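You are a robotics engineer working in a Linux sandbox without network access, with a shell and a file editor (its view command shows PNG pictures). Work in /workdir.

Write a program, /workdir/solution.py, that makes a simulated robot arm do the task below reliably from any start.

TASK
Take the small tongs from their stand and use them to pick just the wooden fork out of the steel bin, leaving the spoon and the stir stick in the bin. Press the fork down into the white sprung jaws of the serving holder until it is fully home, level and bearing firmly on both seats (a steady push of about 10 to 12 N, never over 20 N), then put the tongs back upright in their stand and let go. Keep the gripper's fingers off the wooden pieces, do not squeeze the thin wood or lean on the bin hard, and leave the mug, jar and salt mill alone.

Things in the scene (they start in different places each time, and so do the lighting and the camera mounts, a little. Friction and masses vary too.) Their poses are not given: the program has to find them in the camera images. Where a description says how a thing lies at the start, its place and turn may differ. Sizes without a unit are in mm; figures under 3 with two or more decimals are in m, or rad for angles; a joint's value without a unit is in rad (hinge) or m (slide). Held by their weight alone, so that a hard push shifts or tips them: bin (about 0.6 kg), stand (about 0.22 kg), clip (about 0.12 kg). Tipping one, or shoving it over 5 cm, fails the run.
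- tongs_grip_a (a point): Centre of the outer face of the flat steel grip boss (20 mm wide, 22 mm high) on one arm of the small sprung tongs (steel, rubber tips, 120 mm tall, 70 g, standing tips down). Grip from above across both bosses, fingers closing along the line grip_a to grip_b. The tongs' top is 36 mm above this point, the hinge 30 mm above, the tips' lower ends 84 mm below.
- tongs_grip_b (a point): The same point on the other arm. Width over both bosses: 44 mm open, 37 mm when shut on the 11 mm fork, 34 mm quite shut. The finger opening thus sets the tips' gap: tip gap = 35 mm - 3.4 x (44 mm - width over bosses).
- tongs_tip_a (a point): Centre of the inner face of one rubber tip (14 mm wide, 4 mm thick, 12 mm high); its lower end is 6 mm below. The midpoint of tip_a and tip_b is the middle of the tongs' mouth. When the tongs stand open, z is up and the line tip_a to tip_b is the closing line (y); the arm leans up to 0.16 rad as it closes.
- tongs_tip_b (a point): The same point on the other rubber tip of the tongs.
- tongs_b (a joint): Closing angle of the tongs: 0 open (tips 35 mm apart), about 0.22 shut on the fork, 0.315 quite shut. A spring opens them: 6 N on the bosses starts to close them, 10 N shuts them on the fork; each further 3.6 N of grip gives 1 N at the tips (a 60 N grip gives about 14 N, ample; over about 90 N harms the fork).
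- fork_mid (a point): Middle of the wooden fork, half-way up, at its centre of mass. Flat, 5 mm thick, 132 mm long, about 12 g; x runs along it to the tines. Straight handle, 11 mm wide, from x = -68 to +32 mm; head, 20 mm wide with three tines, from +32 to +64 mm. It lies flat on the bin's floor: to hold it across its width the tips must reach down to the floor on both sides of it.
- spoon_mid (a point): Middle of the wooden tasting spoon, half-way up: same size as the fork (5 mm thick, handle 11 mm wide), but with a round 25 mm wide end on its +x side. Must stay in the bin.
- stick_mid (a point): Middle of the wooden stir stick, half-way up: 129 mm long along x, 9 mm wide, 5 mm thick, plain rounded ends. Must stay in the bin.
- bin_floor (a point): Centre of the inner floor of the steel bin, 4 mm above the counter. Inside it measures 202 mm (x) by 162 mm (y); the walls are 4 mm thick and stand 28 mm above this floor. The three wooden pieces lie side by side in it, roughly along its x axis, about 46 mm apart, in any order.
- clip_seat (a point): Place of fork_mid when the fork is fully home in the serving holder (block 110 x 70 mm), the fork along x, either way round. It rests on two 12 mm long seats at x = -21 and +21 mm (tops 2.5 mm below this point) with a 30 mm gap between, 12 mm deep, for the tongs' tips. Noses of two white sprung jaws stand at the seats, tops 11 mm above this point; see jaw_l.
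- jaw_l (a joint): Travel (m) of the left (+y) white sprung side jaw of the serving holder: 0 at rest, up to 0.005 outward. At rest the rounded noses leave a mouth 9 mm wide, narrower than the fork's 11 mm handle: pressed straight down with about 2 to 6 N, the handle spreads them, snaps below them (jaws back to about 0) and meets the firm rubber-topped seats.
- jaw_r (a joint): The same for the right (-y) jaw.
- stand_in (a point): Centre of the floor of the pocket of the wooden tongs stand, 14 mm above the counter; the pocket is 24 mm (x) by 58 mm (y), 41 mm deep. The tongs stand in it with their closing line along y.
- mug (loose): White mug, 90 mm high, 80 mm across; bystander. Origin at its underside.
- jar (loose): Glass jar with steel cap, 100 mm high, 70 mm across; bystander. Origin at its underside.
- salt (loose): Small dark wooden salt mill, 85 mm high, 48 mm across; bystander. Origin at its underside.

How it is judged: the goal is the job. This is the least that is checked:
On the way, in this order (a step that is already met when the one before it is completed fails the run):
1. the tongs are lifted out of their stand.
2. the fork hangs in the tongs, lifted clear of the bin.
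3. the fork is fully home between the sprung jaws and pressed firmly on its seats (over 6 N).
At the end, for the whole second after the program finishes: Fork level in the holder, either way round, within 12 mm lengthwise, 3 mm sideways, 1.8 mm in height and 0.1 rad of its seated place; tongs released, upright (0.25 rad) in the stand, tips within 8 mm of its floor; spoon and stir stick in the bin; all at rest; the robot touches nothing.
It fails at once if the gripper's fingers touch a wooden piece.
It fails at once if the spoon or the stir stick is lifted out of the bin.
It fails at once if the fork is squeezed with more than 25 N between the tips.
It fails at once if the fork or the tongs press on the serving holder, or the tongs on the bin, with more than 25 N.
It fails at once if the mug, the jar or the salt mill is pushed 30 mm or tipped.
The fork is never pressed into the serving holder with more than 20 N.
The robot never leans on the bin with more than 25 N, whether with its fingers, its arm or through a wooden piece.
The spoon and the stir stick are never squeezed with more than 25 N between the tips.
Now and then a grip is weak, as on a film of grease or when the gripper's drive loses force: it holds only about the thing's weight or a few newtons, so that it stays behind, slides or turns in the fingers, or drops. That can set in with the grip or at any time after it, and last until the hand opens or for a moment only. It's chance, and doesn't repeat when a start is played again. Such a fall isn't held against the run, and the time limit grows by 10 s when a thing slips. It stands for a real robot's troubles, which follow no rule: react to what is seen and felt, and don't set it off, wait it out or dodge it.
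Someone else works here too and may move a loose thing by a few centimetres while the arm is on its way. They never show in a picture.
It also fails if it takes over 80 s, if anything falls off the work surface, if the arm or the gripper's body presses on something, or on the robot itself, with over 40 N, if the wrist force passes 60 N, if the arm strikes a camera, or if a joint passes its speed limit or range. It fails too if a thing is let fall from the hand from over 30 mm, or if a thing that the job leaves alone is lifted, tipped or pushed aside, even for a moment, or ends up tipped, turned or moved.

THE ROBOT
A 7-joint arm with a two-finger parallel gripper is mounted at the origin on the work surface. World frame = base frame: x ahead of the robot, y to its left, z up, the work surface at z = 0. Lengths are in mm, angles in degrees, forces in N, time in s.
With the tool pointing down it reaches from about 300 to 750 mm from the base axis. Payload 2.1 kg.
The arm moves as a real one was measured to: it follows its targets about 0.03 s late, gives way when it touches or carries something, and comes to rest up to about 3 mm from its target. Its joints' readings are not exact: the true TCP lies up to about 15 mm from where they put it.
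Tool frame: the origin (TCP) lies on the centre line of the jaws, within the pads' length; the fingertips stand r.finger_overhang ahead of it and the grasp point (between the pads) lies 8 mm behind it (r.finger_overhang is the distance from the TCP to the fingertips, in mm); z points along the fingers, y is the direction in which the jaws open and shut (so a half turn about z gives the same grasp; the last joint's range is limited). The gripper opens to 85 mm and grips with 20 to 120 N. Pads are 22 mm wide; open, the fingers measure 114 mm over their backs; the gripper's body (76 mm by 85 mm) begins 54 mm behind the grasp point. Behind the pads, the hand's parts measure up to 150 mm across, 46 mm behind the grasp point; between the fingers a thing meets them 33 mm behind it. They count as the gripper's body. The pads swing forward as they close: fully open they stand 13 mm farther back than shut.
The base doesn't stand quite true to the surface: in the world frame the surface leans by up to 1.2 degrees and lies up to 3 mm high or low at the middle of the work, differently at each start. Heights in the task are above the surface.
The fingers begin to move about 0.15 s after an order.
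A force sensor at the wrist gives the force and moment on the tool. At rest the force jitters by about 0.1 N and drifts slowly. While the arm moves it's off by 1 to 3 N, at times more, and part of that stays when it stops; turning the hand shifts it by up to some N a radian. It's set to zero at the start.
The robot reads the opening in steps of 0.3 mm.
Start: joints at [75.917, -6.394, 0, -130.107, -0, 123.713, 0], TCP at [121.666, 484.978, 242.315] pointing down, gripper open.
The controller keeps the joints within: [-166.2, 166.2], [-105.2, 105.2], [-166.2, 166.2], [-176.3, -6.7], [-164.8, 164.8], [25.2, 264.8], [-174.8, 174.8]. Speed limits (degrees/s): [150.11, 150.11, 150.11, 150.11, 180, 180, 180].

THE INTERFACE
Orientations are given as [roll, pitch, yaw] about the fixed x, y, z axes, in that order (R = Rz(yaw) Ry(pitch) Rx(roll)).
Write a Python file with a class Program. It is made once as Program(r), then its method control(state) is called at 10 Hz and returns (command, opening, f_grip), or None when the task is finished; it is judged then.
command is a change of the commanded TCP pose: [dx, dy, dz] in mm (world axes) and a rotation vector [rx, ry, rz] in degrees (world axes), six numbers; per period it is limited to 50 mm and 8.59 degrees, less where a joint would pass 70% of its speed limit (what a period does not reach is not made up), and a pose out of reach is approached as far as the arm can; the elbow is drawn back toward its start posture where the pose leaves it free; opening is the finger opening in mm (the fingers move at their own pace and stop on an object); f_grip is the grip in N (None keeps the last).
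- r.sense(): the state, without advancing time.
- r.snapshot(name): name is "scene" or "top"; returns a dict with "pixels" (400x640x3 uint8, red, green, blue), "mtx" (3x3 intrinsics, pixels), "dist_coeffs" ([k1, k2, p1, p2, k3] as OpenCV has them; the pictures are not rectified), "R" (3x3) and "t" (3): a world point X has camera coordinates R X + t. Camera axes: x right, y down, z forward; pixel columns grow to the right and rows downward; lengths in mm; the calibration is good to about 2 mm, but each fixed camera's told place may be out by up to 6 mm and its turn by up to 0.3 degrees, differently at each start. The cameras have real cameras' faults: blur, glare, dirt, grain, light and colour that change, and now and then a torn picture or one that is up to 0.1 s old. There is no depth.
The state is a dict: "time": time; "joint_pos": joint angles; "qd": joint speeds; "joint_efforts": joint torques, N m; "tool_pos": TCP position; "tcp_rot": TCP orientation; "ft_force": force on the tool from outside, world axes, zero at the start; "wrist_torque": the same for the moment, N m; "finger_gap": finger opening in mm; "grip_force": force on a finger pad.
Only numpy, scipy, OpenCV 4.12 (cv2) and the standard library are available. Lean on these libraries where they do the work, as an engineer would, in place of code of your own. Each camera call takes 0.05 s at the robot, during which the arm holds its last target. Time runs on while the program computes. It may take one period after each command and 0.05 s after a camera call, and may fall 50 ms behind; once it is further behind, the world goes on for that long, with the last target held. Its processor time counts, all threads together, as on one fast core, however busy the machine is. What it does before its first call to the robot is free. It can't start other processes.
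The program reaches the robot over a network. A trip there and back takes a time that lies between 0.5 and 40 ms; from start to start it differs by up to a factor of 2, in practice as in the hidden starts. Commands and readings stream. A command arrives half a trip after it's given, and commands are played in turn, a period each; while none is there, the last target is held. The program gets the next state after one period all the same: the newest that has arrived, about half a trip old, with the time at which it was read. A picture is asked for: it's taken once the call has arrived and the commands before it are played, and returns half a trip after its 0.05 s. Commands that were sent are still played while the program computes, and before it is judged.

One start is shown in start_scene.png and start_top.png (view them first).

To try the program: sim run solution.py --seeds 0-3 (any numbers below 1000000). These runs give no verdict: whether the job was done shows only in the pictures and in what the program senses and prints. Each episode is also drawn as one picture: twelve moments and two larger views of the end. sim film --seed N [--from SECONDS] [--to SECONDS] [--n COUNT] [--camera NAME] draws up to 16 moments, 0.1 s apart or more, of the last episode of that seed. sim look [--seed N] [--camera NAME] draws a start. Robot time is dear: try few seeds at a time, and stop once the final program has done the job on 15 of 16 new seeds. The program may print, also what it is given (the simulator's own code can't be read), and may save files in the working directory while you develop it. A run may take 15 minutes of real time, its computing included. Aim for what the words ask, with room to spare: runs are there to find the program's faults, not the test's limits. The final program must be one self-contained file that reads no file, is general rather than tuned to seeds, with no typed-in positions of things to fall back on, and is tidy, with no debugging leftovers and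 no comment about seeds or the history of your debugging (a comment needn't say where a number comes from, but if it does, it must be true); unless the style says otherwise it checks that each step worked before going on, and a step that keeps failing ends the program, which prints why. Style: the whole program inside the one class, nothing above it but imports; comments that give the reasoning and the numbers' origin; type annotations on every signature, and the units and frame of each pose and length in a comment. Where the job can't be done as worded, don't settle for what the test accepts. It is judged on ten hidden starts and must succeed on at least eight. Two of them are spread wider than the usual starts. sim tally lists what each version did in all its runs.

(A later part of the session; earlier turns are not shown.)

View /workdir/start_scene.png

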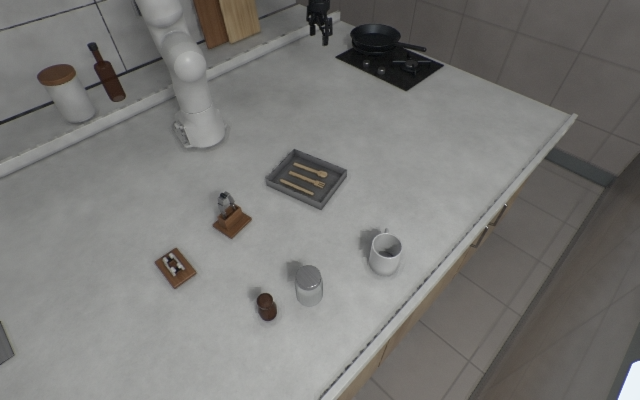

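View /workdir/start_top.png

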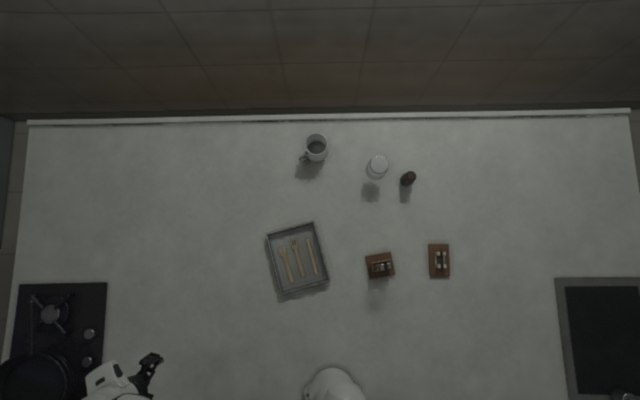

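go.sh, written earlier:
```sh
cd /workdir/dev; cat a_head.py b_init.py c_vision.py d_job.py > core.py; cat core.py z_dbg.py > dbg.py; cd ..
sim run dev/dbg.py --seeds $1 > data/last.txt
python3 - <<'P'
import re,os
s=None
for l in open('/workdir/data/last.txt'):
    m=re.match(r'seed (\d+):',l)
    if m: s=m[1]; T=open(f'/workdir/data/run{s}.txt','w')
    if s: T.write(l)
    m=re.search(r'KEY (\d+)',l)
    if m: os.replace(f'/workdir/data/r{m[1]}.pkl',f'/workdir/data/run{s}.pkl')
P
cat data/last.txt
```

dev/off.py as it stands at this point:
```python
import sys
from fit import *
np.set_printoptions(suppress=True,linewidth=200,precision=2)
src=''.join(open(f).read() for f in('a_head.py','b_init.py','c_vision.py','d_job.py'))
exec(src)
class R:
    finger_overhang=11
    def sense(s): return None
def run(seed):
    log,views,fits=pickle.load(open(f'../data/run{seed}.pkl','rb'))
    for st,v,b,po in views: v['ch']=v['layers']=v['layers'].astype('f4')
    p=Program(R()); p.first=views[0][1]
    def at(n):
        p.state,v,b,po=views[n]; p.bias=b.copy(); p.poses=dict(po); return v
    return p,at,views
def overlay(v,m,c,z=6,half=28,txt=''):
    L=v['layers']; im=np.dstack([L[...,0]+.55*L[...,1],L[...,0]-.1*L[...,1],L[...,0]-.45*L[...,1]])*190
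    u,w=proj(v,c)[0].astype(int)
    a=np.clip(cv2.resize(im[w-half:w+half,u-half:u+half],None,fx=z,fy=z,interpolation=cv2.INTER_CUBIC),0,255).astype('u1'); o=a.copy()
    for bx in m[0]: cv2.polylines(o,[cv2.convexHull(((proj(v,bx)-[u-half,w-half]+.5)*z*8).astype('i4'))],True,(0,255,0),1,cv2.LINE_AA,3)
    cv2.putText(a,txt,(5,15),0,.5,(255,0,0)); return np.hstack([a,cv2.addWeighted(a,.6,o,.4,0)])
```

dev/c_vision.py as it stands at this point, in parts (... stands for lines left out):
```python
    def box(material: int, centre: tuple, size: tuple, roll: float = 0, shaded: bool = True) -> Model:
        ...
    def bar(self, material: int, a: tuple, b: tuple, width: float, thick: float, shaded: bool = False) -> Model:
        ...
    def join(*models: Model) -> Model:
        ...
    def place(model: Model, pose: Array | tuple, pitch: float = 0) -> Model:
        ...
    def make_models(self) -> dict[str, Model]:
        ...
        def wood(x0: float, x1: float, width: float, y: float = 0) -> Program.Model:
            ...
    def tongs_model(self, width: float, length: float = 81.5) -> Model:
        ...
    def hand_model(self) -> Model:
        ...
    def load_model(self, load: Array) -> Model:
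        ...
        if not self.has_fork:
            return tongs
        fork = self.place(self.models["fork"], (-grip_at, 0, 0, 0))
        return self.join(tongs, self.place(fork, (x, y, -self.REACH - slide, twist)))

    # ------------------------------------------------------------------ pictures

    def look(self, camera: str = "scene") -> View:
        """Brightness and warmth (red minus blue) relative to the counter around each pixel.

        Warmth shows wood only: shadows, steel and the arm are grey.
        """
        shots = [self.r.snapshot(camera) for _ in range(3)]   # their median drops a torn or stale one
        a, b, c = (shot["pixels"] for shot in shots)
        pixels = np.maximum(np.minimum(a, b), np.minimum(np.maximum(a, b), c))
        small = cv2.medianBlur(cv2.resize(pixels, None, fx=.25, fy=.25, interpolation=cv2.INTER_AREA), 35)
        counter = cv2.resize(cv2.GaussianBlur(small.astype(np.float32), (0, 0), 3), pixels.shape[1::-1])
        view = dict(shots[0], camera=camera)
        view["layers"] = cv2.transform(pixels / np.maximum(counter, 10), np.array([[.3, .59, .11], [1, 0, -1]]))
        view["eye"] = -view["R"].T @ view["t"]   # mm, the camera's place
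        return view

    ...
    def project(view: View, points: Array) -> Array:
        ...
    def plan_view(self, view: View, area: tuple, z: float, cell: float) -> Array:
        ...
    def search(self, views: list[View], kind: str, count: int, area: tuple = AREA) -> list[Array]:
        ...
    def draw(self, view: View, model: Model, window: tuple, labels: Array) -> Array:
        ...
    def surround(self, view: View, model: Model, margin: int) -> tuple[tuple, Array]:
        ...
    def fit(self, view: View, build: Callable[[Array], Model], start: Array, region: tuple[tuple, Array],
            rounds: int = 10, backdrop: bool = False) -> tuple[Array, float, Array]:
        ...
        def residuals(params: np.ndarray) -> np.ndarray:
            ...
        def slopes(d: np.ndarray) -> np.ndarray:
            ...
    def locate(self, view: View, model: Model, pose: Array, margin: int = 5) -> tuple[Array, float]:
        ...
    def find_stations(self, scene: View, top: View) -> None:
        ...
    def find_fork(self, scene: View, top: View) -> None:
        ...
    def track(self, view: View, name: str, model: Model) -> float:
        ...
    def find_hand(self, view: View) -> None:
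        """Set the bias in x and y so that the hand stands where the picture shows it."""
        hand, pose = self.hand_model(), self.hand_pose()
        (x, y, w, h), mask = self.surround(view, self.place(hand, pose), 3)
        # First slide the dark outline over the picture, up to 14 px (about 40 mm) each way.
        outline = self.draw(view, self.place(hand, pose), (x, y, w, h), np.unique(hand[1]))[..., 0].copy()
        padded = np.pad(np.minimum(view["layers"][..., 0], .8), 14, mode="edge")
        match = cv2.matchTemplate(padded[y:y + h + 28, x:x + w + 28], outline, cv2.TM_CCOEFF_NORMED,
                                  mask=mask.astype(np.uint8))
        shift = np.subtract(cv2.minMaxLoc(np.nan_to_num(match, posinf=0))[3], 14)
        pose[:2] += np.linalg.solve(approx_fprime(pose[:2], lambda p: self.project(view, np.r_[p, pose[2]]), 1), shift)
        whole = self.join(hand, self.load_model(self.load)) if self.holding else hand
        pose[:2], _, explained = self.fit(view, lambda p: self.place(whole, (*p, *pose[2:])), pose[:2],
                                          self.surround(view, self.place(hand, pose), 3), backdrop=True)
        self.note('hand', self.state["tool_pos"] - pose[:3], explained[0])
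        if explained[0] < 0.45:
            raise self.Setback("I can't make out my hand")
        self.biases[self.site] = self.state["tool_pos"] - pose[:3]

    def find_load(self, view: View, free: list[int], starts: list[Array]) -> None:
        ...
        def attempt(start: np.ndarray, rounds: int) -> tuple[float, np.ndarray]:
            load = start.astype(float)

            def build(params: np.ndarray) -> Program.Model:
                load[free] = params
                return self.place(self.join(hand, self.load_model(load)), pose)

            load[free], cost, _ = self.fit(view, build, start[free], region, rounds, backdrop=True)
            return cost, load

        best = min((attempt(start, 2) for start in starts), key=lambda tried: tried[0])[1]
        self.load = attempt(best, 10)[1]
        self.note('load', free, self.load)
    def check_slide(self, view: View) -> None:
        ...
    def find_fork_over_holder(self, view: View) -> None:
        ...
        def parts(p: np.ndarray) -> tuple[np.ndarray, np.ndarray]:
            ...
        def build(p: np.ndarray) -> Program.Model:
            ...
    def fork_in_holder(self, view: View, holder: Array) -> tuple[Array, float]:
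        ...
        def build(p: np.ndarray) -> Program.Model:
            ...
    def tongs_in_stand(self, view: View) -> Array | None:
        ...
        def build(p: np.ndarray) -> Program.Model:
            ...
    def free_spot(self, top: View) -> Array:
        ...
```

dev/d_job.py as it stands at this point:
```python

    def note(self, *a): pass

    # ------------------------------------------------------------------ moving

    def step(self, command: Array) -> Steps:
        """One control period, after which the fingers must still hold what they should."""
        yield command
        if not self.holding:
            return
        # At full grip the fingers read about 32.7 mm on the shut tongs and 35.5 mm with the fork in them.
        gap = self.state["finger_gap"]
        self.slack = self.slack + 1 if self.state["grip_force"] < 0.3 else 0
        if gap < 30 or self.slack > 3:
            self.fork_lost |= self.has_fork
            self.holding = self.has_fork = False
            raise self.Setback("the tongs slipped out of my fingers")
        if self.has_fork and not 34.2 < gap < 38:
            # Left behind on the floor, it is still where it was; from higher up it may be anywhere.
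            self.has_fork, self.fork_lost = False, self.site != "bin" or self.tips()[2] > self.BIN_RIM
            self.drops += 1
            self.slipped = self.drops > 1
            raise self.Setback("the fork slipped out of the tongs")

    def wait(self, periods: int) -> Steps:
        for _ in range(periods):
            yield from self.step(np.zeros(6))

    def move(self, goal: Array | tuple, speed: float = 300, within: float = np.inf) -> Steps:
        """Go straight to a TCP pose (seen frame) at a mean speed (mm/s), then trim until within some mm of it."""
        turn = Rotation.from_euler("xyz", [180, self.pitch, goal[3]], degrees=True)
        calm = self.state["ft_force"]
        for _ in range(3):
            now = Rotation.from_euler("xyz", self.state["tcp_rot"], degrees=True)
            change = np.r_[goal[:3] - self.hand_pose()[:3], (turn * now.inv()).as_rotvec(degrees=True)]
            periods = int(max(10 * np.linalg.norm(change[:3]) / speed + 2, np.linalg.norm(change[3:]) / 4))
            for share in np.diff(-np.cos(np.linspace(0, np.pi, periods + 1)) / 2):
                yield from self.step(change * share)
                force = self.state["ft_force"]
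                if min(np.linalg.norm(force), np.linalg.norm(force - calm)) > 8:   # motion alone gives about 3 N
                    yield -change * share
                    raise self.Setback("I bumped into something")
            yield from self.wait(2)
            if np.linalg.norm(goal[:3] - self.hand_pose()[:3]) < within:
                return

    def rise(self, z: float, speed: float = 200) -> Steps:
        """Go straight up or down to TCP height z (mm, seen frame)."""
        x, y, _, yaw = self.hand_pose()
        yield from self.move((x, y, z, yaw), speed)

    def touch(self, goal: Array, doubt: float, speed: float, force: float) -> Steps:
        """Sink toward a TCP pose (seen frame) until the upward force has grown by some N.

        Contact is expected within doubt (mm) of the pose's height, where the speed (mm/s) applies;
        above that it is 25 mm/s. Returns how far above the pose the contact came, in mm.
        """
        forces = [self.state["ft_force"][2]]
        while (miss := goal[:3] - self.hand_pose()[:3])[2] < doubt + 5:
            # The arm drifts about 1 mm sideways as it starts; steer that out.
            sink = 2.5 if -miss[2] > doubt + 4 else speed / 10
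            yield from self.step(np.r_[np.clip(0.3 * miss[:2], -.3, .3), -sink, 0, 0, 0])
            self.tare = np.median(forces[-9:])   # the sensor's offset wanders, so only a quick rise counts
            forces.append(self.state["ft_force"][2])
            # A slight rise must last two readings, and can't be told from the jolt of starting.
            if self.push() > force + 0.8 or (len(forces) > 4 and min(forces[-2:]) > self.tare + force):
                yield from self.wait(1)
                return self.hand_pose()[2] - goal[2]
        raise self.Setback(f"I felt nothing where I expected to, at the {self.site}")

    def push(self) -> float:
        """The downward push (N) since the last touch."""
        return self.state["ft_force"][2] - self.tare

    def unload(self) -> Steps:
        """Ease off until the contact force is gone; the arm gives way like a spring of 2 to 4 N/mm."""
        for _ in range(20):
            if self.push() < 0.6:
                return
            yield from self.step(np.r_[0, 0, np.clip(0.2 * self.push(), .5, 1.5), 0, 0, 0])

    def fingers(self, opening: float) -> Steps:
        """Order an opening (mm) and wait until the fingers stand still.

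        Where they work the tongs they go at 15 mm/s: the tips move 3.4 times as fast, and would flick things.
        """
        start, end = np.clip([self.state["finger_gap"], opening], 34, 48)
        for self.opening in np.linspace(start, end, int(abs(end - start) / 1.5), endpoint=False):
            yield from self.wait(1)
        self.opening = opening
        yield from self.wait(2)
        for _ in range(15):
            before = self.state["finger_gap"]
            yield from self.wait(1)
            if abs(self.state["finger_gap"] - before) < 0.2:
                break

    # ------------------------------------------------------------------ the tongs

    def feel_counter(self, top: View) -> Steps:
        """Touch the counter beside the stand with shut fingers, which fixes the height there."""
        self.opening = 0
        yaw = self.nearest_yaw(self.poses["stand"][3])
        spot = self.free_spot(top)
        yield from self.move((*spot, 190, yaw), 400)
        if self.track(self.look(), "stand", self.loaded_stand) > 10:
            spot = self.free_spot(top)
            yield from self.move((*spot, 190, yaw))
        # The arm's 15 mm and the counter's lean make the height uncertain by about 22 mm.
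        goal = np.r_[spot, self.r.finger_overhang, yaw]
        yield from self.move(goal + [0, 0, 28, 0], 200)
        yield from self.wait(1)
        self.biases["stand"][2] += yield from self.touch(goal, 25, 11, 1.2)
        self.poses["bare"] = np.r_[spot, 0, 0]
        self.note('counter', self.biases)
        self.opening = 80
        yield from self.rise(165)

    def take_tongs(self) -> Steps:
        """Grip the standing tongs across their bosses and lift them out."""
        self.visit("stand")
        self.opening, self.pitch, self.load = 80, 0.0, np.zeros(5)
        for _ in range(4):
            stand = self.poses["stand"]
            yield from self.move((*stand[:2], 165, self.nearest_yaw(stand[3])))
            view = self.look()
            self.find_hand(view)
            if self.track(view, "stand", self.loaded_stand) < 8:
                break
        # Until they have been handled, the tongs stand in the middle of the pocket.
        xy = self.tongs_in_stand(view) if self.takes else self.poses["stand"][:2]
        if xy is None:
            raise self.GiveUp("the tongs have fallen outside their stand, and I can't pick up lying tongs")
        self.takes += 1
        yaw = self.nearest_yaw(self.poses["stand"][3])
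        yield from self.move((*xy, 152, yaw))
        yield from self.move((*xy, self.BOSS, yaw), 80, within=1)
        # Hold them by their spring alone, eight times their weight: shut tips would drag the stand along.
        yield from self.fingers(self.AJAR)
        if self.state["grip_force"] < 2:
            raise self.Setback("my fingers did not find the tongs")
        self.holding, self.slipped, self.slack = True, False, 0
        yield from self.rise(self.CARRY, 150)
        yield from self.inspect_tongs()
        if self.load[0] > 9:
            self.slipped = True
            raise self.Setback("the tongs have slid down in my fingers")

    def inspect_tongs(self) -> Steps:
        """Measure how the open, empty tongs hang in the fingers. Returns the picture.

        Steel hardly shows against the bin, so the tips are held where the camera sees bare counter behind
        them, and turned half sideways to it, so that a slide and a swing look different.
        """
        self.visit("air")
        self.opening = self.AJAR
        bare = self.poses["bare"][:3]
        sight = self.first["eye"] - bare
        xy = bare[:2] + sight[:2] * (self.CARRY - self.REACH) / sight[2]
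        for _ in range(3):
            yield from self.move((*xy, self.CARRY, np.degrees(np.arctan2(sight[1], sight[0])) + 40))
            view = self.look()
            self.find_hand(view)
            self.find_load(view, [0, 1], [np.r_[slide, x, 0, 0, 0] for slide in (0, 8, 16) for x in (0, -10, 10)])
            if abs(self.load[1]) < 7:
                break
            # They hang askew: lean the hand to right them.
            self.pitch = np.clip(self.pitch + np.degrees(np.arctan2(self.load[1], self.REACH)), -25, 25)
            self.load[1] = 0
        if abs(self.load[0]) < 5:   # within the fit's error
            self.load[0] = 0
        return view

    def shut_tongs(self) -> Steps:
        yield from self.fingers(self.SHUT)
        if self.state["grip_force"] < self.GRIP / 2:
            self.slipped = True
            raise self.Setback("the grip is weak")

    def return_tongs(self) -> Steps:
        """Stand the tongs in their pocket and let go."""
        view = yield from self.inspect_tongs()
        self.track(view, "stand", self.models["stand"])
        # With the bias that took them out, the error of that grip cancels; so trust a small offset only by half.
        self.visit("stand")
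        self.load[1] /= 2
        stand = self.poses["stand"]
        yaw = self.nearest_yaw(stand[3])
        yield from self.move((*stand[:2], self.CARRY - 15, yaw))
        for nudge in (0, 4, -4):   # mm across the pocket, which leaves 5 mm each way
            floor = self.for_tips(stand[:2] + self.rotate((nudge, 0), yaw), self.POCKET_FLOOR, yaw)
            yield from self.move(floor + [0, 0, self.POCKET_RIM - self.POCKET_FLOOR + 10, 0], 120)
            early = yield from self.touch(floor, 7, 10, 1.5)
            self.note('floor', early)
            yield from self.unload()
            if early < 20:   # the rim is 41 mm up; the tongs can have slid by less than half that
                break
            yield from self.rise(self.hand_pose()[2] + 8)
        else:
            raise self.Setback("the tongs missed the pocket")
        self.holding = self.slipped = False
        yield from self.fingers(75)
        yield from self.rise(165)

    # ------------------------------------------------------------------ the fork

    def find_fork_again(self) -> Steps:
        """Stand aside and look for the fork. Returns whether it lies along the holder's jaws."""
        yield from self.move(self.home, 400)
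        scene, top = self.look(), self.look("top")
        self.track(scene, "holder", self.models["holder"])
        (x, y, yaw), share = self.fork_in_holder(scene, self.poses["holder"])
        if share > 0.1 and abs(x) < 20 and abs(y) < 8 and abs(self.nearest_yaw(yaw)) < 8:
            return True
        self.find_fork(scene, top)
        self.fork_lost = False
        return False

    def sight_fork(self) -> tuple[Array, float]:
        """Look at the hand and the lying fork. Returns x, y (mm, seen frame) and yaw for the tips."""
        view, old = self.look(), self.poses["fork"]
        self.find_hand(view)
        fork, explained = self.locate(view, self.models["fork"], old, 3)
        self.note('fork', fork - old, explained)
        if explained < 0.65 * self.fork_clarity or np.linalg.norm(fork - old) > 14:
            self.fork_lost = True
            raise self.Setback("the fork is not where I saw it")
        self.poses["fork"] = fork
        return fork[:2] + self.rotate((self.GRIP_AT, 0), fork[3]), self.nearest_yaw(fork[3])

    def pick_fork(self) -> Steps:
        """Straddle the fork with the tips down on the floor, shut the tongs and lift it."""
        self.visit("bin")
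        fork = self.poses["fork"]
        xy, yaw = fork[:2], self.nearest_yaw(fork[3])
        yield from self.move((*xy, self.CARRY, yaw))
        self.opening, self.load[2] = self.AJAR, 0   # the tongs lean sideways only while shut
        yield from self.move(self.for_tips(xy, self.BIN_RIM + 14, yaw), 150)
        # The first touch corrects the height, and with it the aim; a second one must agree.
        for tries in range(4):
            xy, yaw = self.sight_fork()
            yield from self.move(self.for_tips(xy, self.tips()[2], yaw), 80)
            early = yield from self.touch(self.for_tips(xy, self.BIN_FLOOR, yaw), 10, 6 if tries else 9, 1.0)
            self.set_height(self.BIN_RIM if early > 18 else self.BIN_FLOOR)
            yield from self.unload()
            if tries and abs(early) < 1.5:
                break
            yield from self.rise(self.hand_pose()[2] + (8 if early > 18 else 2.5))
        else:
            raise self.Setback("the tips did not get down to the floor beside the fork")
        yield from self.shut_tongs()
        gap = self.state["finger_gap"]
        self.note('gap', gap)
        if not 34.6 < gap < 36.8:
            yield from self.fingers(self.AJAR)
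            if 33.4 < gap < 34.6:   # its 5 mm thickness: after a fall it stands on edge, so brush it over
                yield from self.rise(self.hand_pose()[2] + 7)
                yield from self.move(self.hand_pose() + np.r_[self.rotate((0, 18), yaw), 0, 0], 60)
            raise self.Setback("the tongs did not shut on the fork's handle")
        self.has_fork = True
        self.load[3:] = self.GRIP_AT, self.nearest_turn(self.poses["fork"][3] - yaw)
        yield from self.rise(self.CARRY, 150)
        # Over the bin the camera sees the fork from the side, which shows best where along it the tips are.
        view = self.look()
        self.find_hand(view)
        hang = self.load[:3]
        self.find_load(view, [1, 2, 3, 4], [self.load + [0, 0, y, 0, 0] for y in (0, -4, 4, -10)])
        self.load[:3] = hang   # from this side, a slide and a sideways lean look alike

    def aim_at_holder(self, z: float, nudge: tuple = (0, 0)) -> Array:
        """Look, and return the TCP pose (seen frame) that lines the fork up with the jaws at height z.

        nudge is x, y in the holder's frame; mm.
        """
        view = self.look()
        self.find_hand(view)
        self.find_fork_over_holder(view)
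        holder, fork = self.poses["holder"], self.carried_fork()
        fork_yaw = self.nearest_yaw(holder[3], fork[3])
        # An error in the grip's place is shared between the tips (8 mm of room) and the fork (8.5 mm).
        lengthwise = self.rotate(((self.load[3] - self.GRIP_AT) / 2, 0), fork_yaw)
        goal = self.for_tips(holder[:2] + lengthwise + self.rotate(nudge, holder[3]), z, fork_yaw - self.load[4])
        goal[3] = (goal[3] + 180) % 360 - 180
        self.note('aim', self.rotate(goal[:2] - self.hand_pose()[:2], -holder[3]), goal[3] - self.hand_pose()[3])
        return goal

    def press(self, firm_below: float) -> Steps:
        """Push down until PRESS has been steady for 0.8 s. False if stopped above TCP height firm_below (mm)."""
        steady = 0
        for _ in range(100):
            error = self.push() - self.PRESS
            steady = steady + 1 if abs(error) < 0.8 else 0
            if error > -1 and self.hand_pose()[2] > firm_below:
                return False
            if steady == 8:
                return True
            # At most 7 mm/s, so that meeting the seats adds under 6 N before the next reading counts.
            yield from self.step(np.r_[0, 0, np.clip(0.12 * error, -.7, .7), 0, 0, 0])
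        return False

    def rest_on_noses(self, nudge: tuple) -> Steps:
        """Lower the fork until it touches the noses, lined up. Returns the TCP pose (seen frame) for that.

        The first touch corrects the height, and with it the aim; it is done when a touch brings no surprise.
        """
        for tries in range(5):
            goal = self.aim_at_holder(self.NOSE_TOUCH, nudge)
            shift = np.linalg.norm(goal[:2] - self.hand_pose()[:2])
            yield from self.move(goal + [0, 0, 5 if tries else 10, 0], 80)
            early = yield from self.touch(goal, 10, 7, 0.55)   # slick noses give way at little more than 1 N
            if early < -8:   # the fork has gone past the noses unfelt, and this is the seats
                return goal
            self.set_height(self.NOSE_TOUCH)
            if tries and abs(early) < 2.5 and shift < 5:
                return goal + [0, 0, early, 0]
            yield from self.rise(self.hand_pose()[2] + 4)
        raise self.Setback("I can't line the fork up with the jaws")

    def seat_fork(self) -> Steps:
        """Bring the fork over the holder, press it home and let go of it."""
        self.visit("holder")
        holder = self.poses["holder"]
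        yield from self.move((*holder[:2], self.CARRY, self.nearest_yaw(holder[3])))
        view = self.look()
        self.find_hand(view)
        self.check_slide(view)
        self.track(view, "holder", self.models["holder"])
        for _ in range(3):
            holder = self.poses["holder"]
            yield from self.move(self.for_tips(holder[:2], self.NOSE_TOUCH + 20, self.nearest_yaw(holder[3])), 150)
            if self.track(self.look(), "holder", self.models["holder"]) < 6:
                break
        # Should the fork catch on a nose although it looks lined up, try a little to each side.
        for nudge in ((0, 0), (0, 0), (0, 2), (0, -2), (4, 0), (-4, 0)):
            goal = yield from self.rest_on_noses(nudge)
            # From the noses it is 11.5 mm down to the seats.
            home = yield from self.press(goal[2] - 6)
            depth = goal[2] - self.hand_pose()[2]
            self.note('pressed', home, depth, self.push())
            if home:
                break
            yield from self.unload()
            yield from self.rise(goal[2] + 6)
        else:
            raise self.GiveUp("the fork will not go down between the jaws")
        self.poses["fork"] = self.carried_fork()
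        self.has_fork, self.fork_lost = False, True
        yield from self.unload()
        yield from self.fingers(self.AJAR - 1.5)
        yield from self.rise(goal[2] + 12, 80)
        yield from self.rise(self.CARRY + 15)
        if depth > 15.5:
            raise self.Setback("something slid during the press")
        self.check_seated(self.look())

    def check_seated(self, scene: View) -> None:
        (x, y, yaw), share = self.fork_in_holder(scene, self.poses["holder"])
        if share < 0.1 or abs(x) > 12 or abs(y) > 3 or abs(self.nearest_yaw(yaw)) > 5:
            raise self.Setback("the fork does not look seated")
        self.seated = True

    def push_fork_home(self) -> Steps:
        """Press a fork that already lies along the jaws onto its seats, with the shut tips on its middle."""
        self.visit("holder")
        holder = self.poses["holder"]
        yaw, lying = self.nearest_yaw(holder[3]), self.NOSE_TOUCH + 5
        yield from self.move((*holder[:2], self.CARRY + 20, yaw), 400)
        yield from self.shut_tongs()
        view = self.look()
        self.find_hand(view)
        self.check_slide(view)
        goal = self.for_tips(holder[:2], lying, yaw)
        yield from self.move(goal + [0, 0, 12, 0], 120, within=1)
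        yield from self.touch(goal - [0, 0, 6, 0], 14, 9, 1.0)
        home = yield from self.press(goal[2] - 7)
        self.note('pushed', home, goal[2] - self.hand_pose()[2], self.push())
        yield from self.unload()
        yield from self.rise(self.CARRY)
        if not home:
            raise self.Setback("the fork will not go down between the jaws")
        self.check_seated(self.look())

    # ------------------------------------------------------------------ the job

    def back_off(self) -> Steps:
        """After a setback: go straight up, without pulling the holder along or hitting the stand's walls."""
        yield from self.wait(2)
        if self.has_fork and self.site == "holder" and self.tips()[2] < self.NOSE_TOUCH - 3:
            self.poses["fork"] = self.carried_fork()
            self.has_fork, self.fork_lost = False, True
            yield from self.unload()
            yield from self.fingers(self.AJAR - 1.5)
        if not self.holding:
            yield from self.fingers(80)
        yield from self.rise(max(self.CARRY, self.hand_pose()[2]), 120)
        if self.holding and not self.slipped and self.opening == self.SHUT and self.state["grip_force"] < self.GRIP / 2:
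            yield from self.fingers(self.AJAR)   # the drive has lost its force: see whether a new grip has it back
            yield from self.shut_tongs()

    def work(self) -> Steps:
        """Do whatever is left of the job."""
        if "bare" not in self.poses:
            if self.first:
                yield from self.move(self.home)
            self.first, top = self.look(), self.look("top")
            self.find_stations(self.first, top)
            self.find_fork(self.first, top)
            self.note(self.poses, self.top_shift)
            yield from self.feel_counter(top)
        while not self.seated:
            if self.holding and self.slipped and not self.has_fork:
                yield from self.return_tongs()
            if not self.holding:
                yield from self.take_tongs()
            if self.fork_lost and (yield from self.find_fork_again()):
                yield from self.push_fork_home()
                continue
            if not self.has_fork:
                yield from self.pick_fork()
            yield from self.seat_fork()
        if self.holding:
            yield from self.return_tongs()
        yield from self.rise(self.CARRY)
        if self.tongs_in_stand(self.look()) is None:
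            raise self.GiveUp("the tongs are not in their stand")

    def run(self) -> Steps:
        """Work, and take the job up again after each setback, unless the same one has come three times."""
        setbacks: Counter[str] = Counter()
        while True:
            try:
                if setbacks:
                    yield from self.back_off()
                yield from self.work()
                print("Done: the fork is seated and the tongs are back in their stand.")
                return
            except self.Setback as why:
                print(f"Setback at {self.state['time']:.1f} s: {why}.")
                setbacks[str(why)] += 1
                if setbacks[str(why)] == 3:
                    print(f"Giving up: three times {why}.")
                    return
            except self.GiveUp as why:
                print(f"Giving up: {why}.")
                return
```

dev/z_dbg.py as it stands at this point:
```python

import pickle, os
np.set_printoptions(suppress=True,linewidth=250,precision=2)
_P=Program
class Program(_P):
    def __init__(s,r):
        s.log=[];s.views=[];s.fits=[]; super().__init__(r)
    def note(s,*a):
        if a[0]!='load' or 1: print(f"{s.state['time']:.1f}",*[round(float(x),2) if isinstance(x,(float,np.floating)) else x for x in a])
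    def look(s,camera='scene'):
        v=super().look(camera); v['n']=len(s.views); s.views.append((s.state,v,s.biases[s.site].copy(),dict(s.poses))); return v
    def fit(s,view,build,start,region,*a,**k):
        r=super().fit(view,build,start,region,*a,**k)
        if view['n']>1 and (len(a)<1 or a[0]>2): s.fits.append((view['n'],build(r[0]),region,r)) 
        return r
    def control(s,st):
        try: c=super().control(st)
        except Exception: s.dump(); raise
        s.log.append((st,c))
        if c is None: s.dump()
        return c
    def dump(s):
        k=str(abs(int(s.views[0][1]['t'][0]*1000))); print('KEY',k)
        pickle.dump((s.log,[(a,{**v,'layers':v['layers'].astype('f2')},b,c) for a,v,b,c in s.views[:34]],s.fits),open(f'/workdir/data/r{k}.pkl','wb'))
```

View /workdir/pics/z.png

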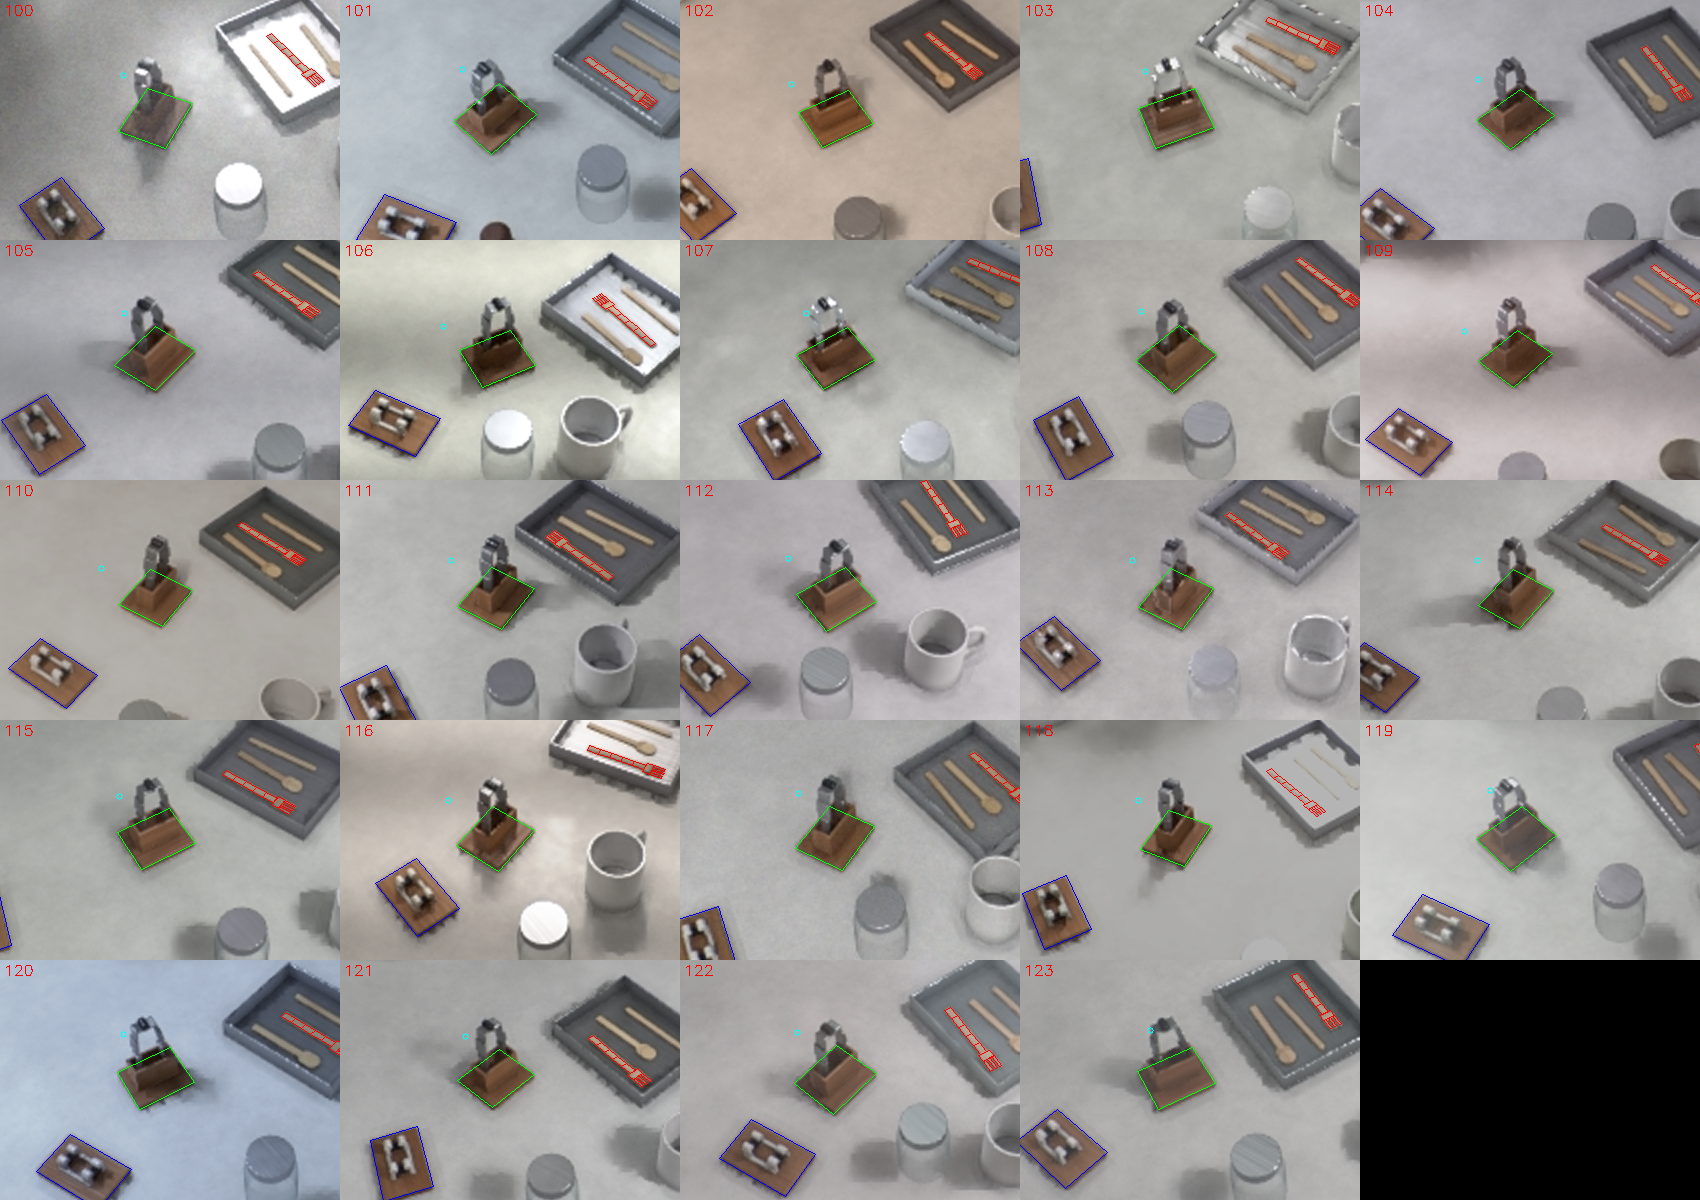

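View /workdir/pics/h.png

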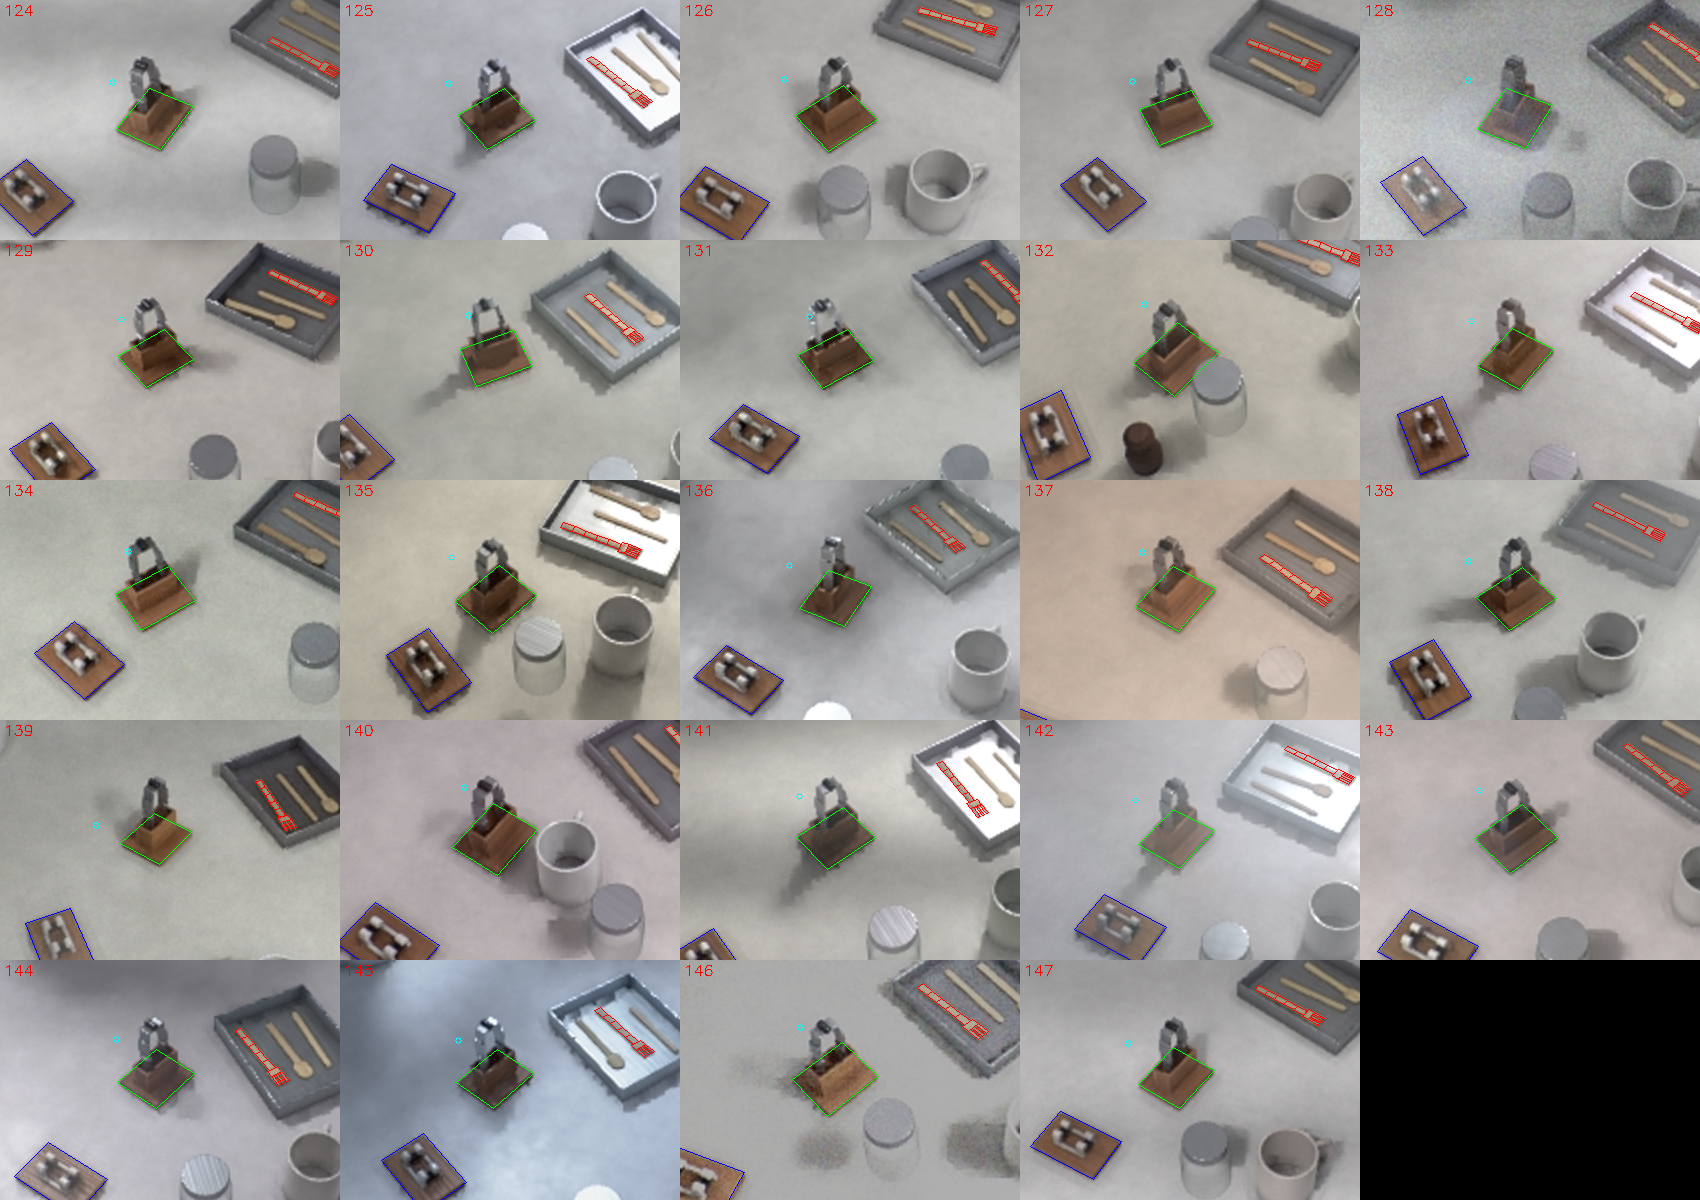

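```bash
cd /workdir/dev; python3 - <<'E'
s=open('c_vision.py').read()
def rep(a,b,n=1):
    global s
    assert a in s,a
    s=s.replace(a,b)
def between(a,b,new):
    global s
    i=s.index(a); j=s.index(b,i); s=s[:i]+new+s[j:]
rep('def look(self, camera: str = "scene") -> View:','def look(self, camera: str = "scene", triples: int = 1) -> View:')
between('        shots = [self.r.snapshot','        counter = cv2.resize','''        shots = [self.r.snapshot(camera) for _ in range(3 * triples)]
        a, b, c = (np.array([shot["pixels"] for shot in shots[k::3]]) for k in range(3))
        # The median of three drops a torn or stale picture; the mean of several such medians lowers the grain.
        pixels = np.maximum(np.minimum(a, b), np.minimum(np.maximum(a, b), c)).mean(0, dtype=np.float32)
        small = cv2.resize(pixels, None, fx=.25, fy=.25, interpolation=cv2.INTER_AREA)
        small = cv2.medianBlur(small.round().astype(np.uint8), 35)   # 140 px: far wider than any of the things
''')
rep("region, rounds, backdrop=True)","region, rounds, backdrop=self.site != \"air\")")
rep("3), backdrop=True)","3), backdrop=self.site != \"air\")")
s=s.replace("< 0.6:","< 0.5:")
open('c_vision.py','w').write(s)
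s=open('d_job.py').read()
rep('self.first, top = self.look(), self.look("top")','self.first, top = self.look("scene", 2), self.look("top", 2)')
open('d_job.py','w').write(s)
s=open('z_dbg.py').read()
rep("def look(s,camera='scene'):\n        v=super().look(camera)","def look(s,*a):\n        v=super().look(*a)")
open('z_dbg.py','w').write(s)
E
bash go.sh 116,118,125,128,130,132,140,142,145,146 | grep -v "0.0 {\| hand \|drawn\|track \|KEY\|counter\| gap"
```

```text
seed 116: ran (48.22 s, 3.15 s of it while the program computed)
  peaks (forces smoothed over 0.04 s; joint_speed as a share of its limit): {'wrist_N': 10.15, 'joint_speed': 0.52}
  printed:
    0.0 pieces [[0.   0.28 0.45]
     [0.15 0.   0.8 ]
     [0.48 1.13 0.  ]] [0.95]
    13.4 load [0, 1] [1.65 1.19 0.   0.   0.  ]
    16.3 fork [-1.07 -0.63  0.   -0.54] 0.89
    19.4 height -3.03
    20.1 fork [-0.37  0.29  0.   -0.17] 0.9
    21.6 height 0.01
    23.9 load [1, 2, 3, 4] [ 0.    0.4   0.31 -3.88  0.33]
    26.1 load [0, 2] [ 0.07  1.19  2.09 -3.88  0.33]
    27.5 both [ 0.    1.6   1.75 -3.88 -0.34] [-0.06 -0.09  0.19] [0.82 0.97]
    27.5 aim [1.17 1.11] 0.33
    30.2 height -0.52
    30.6 both [ 0.    2.02  1.62 -3.88 -0.15] [-0.05 -0.21  0.17] [0.83 0.97]
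    30.6 aim [-1.02  0.34] -0.13
    32.4 height 0.26
    35.9 pressed True 10.97 10.94
    38.6 in holder scene [2.55 0.17 0.44] [0.79 0.98] 0.41
    39.5 load [0, 1] [1.53 0.7  0.   0.   0.  ]
    44.1 floor 0.91
    46.6 in stand [-0.3  -0.41] 0.34
    Done: the fork is seated and the tongs are back in their stand.
seed 118: ran (48.78 s, 3.25 s of it while the program computed)
  peaks (forces smoothed over 0.04 s; joint_speed as a share of its limit): {'wrist_N': 18.81, 'joint_speed': 0.76}; upsets: ['clip was moved 15 mm at 4.5 s']
  printed:
    0.0 pieces [[0.   0.62 0.34]
     [0.   0.24 0.57]
     [0.97 0.81 0.  ]] [0.94]
    13.6 load [0, 1] [-0.12  0.87  0.    0.    0.  ]
    16.2 fork [ 2.52 -1.09  0.    0.63] 0.75
    18.9 height -4.32
    19.9 fork [-0.88  0.77  0.   -0.32] 0.7
    21.4 height 0.02
    23.9 load [1, 2, 3, 4] [ 0.    0.86  1.53 -2.51  0.45]
    26.2 load [0, 2] [-0.04  0.87  1.38 -2.51  0.45]
    27.8 both [ 0.    2.92  1.63 -2.51 -0.17] [-0.03  0.09  0.07] [0.72 0.96]
    27.8 aim [0.24 0.8 ] 0.39
    30.7 height 0.2
    31.1 both [ 0.    3.05  1.91 -2.51 -0.37] [ 0.57  0.24 -0.09] [0.74 0.92]
    31.1 aim [-0.69  0.03] 0.09
    32.8 height 0.3
    36.1 pressed True 11.28 10.92
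    38.7 in holder scene [ 0.97  0.01 -0.36] [0.78 0.96] 0.27
    39.9 load [0, 1] [0.32 1.2  0.   0.   0.  ]
    44.5 floor 1.18
    47.2 in stand [ 0.17 -0.06] 0.29
    Done: the fork is seated and the tongs are back in their stand.
seed 125: ran (49.61 s, 3.67 s of it while the program computed)
  peaks (forces smoothed over 0.04 s; joint_speed as a share of its limit): {'wrist_N': 10.33, 'joint_speed': 0.5}; upsets: ['clip was moved 32 mm at 4.8 s']
  printed:
    0.0 pieces [[0.   0.27 0.83]
     [0.03 0.   0.72]
     [0.45 0.47 0.  ]] [1.28]
    14.1 load [0, 1] [0.11 1.35 0.   0.   0.  ]
    16.8 fork [ 0. -0.  0.  0.] 0.79
    19.9 height -4.04
    20.9 fork [-0.   -0.01  0.    0.  ] 0.76
    22.4 height -0.12
    24.7 load [1, 2, 3, 4] [ 0.    1.78  1.57 -0.95  0.49]
    26.7 load [0, 2] [ 2.28  1.35  4.36 -0.95  0.49]
    28.6 both [ 0.    3.71  3.7  -0.95 -0.47] [0.18 0.05 0.35] [0.81 0.98]
    28.6 aim [-0.53  2.15] 0.9
    31.3 height 0.01
    31.7 both [ 0.    3.34  3.64 -0.95 -0.33] [ 1.12 -1.63 -0.25] [0.89 0.98]
    31.7 aim [ 0.26 -0.5 ] -0.4
    33.5 height -0.67
    37.0 pressed True 11.41 10.92
    39.8 in holder scene [2.21 0.81 0.2 ] [0.84 0.96] 0.5
    40.9 load [0, 1] [0.39 2.84 0.   0.   0.  ]
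    45.5 floor 1.03
    48.1 in stand [-1.19 -0.14] 0.27
    Done: the fork is seated and the tongs are back in their stand.
seed 128: ran (50.42 s, 4.03 s of it while the program computed)
  peaks (forces smoothed over 0.04 s; joint_speed as a share of its limit): {'wrist_N': 10.02, 'joint_speed': 0.5}
  printed:
    0.0 pieces [[0.   0.99 0.36]
     [0.05 0.   1.05]
     [1.28 1.87 0.  ]] [1.53]
    13.7 load [0, 1] [ 1.76 -0.01  0.    0.    0.  ]
    16.7 fork [0. 0. 0. 0.] 0.83
    19.8 height -3.15
    20.8 fork [ 1.2  -0.34  0.    0.08] 0.79
    22.3 height -0.05
    24.7 load [1, 2, 3, 4] [ 0.   -0.92 -3.12 -5.49  1.11]
    27.2 load [0, 2] [ 0.04 -0.01  2.43 -5.49  1.11]
    28.8 both [ 0.   -0.7   2.46 -5.49 -0.49] [-0.43 -0.23  0.36] [0.83 0.83]
    28.8 aim [0.16 0.24] 0.75
    31.9 height -0.61
    32.3 both [ 0.   -0.99  2.4  -5.49 -0.49] [ 0.05 -0.28  0.23] [0.79 0.84]
    32.3 aim [ 0.01 -0.2 ] 0.14
    34.0 height 0.39
    37.5 pressed True 10.88 10.94
    40.2 in holder scene [ 3.93  0.31 -0.16] [0.79 0.89] 0.38
    41.3 load [0, 1] [2.11 0.64 0.   0.   0.  ]
    46.2 floor 0.82
    48.9 in stand [-1.36 -1.4 ] 0.43
    Done: the fork is seated and the tongs are back in their stand.
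seed 130: ran (50.73 s, 3.24 s of it while the program computed)
  peaks (forces smoothed over 0.04 s; joint_speed as a share of its limit): {'wrist_N': 17.48, 'joint_speed': 0.63}; upsets: ['clip was moved 34 mm at 10.8 s']
  printed:
    0.0 pieces [[0.   0.74 1.28]
     [0.26 0.   0.81]
     [1.26 1.87 0.  ]] [2.03]
    14.7 load [0, 1] [-0.  0.  0.  0.  0.]
    17.2 fork [-0.03 -0.15  0.    0.05] 0.98
    20.1 height -2.96
    21.1 fork [-0.76  0.37  0.   -0.01] 0.98
    22.7 height -0.03
    25.1 load [1, 2, 3, 4] [ 0.    0.46 -0.49 -4.22  0.62]
    27.3 load [0, 2] [-1.6   0.    2.5  -4.22  0.62]
    29.1 both [ 0.    0.57  2.88 -4.22  0.48] [-0.06  0.05  0.02] [0.75 0.97]
    29.1 aim [ 1.28 -0.63] -0.31
    32.0 height 0.16
    32.4 both [ 0.    1.37  2.77 -4.22  0.18] [ 0.43 -0.13 -0.06] [0.66 0.93]
    32.4 aim [-0.82  0.5 ] 0.19
    34.1 height 0.3
    37.5 pressed True 10.45 10.87
    40.2 in holder scene [ 0.  0. -0.] [0.72 0.91] 0.3
    41.5 load [0, 1] [-0.28  0.63  0.    0.    0.  ]
    46.6 floor 0.66
    49.2 in stand [-0.06  0.27] 0.27
    Done: the fork is seated and the tongs are back in their stand.
seed 132: ran (49.15 s, 3.14 s of it while the program computed)
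  peaks (forces smoothed over 0.04 s; joint_speed as a share of its limit): {'wrist_N': 9.98, 'joint_speed': 0.56}
  printed:
    0.0 pieces [[0.   1.12 1.21]
     [0.52 0.   1.62]
     [0.91 1.37 0.  ]] [2.05]
    13.2 load [0, 1] [-0.12  0.36  0.    0.    0.  ]
    16.1 fork [ 0.02 -0.11  0.    0.03] 0.98
    19.5 height 0.64
    20.3 fork [ 0.   -0.01  0.    0.  ] 0.97
    21.8 height 0.07
    24.1 load [1, 2, 3, 4] [ 0.   -0.31 -1.36 -4.03 -1.45]
    26.8 load [0, 2] [-0.82  0.36  1.04 -4.03 -1.45]
    28.0 both [ 0.    0.34  1.   -4.03 -1.53] [-0.01 -0.05  0.07] [0.66 0.96]
    28.0 aim [0.81 0.32] 1.63
    30.3 height -2.53
    30.7 both [ 0.    2.88  0.78 -4.03 -1.84] [-0.45 -0.18 -0.72] [0.7 0.9]
    30.7 aim [-3.08  0.46] -0.41
    32.5 height 0.39
    36.1 pressed True 10.92 10.83
    38.9 in holder scene [ 1.52 -0.24 -0.2 ] [0.65 0.93] 0.26
    40.1 load [0, 1] [0.35 0.6  0.   0.   0.  ]
    44.9 floor 0.77
    47.6 in stand [-1.74  0.83] 0.29
    Done: the fork is seated and the tongs are back in their stand.
seed 140: ran (51.18 s, 3.62 s of it while the program computed)
  peaks (forces smoothed over 0.04 s; joint_speed as a share of its limit): {'wrist_N': 10.29, 'joint_speed': 0.53}; upsets: ['clip was moved 17 mm at 7.2 s']
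  printed:
    0.0 pieces [[0.   1.1  1.18]
     [0.35 0.   1.3 ]
     [1.36 1.98 0.  ]] [1.93]
    13.9 load [0, 1] [ 0.55 -0.65  0.    0.    0.  ]
    16.8 fork [-0.   -0.04  0.    0.03] 0.99
    20.5 height 1.42
    21.5 fork [ 0.64 -0.22  0.    0.03] 0.98
    22.9 height -0.06
    25.3 load [1, 2, 3, 4] [ 0.   -0.68 -2.49 -2.8   0.71]
    27.9 load [0, 2] [ 0.22 -0.65  2.6  -2.8   0.71]
    29.9 both [ 0.   -1.34  1.59 -2.8   0.97] [ 0.43  0.12 -0.2 ] [0.85 0.96]
    29.9 aim [2.64 1.32] -1.14
    32.4 height -2.2
    32.8 both [ 0.   -0.21  1.39 -2.8   0.83] [-0.54  0.16 -0.25] [0.86 0.96]
    32.8 aim [-1.51  0.71] -0.11
    34.5 height 0.28
    38.1 pressed True 10.7 10.89
    40.9 in holder scene [ 1.78 -0.82  0.45] [0.84 0.96] 0.49
    42.1 load [0, 1] [ 0.01 -0.02  0.    0.    0.  ]
    46.9 floor -0.16
    49.6 in stand [0.12 0.06] 0.27
    Done: the fork is seated and the tongs are back in their stand.
seed 142: ran (48.92 s, 3.22 s of it while the program computed)
  peaks (forces smoothed over 0.04 s; joint_speed as a share of its limit): {'wrist_N': 10.88, 'joint_speed': 0.48}
  printed:
    0.0 pieces [[0.   0.29 0.19]
     [0.36 0.   1.18]
     [0.61 1.05 0.  ]] [0.52]
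    13.5 load [0, 1] [0.85 0.74 0.   0.   0.  ]
    16.3 fork [0. 0. 0. 0.] 0.74
    19.0 height -5.89
    20.0 fork [0. 0. 0. 0.] 0.74
    21.5 height -0.05
    23.8 load [1, 2, 3, 4] [ 0.    1.03 -1.6  -5.44 -0.31]
    26.2 load [0, 2] [ 3.76  0.74  5.46 -5.44 -0.31]
    27.4 both [ 0.    4.89  4.04 -5.44 -1.12] [ 0.2  -0.01 -0.03] [0.84 0.92]
    27.4 both [ 0.    4.89  4.04 -5.44 -1.12] [0. 0. 0.] [0.83 0.92]
    27.4 aim [-3.22  1.7 ] 1.22
    30.5 height 1.19
    30.9 both [ 0.    5.01  3.61 -5.44 -0.7 ] [ 0.94 -0.66  0.5 ] [0.76 0.85]
    30.9 aim [ 0.17 -0.14] -0.01
    32.4 height -0.07
    35.9 pressed True 11.51 10.89
    38.7 in holder scene [4.3  0.98 0.28] [0.79 0.83] 0.35
    39.8 load [0, 1] [1.63 0.87 0.   0.   0.  ]
    44.7 floor 0.86
    47.4 in stand [-0.07  0.53] 0.2
    Done: the fork is seated and the tongs are back in their stand.
seed 145: ran (49.34 s, 3.0 s of it while the program computed)
  peaks (forces smoothed over 0.04 s; joint_speed as a share of its limit): {'wrist_N': 16.32, 'joint_speed': 0.74}
  printed:
    0.0 pieces [[0.   0.42 0.65]
     [0.11 0.   0.84]
     [0.8  1.12 0.  ]] [1.17]
    14.1 load [0, 1] [0. 0. 0. 0. 0.]
    16.6 fork [ 1.45 -0.77  0.   -0.1 ] 0.56
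    20.0 height 0.71
    21.0 fork [0. 0. 0. 0.] 0.68
    22.6 height -0.03
    25.1 load [1, 2, 3, 4] [ 0.    1.35 -1.14 -3.13 -0.63]
    27.3 load [0, 2] [-3.03  0.    2.1  -3.13 -0.63]
    28.6 both [ 0.    0.04  2.23 -3.13 -0.66] [ 0.07 -0.02 -0.09] [0.82 0.94]
    28.6 aim [2.55 0.11] 0.55
    30.9 height -2.78
    31.3 both [ 0.    1.79  1.73 -3.13 -0.78] [ 0.85 -0.72 -0.19] [0.81 0.93]
    31.3 aim [ 0.1 -0.4] -0.17
    33.1 height -0.44
    36.5 pressed True 11.6 10.85
    39.2 in holder scene [ 2.69  0.35 -0.17] [0.83 0.94] 0.32
    40.4 load [0, 1] [-0.46  0.03  0.    0.    0.  ]
    45.1 floor 0.12
    47.8 in stand [-0.5   1.93] 0.44
    Done: the fork is seated and the tongs are back in their stand.
seed 146: ran (48.97 s, 3.07 s of it while the program computed)
  peaks (forces smoothed over 0.04 s; joint_speed as a share of its limit): {'wrist_N': 10.48, 'joint_speed': 0.52}
  printed:
    0.0 pieces [[0.   0.98 1.07]
     [0.39 0.   1.46]
     [1.42 2.03 0.  ]] [2.]
    13.7 load [0, 1] [1.35 0.09 0.   0.   0.  ]
    16.0 fork [ 0.56 -0.42  0.   -0.04] 0.95
    19.5 height 2.18
    20.3 fork [-0.09  0.19  0.   -0.11] 0.95
    21.8 height -0.0
    24.1 load [1, 2, 3, 4] [ 0.    0.74 -2.31 -3.73  0.56]
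    26.4 load [0, 2] [ 0.71  0.09  2.3  -3.73  0.56]
    27.8 both [ 0.   -0.07  2.25 -3.73 -0.1 ] [ 0.14 -0.03  0.32] [0.78 0.94]
    27.8 aim [ 1.36 -0.49] 0.3
    29.9 height -4.36
    30.3 both [ 0.    1.02  1.51 -3.73  0.76] [ 0.55 -0.17  0.56] [0.75 0.92]
    30.3 aim [ 1.15 -0.39] -0.3
    32.0 height -0.55
    35.7 pressed True 11.84 10.75
    38.5 in holder scene [ 0.84 -0.44 -0.06] [0.73 0.94] 0.39
    39.9 load [0, 1] [1.91 0.21 0.   0.   0.  ]
    44.7 floor 0.58
    47.4 in stand [1.87 0.37] 0.41
    Done: the fork is seated and the tongs are back in their stand.
10 run
```

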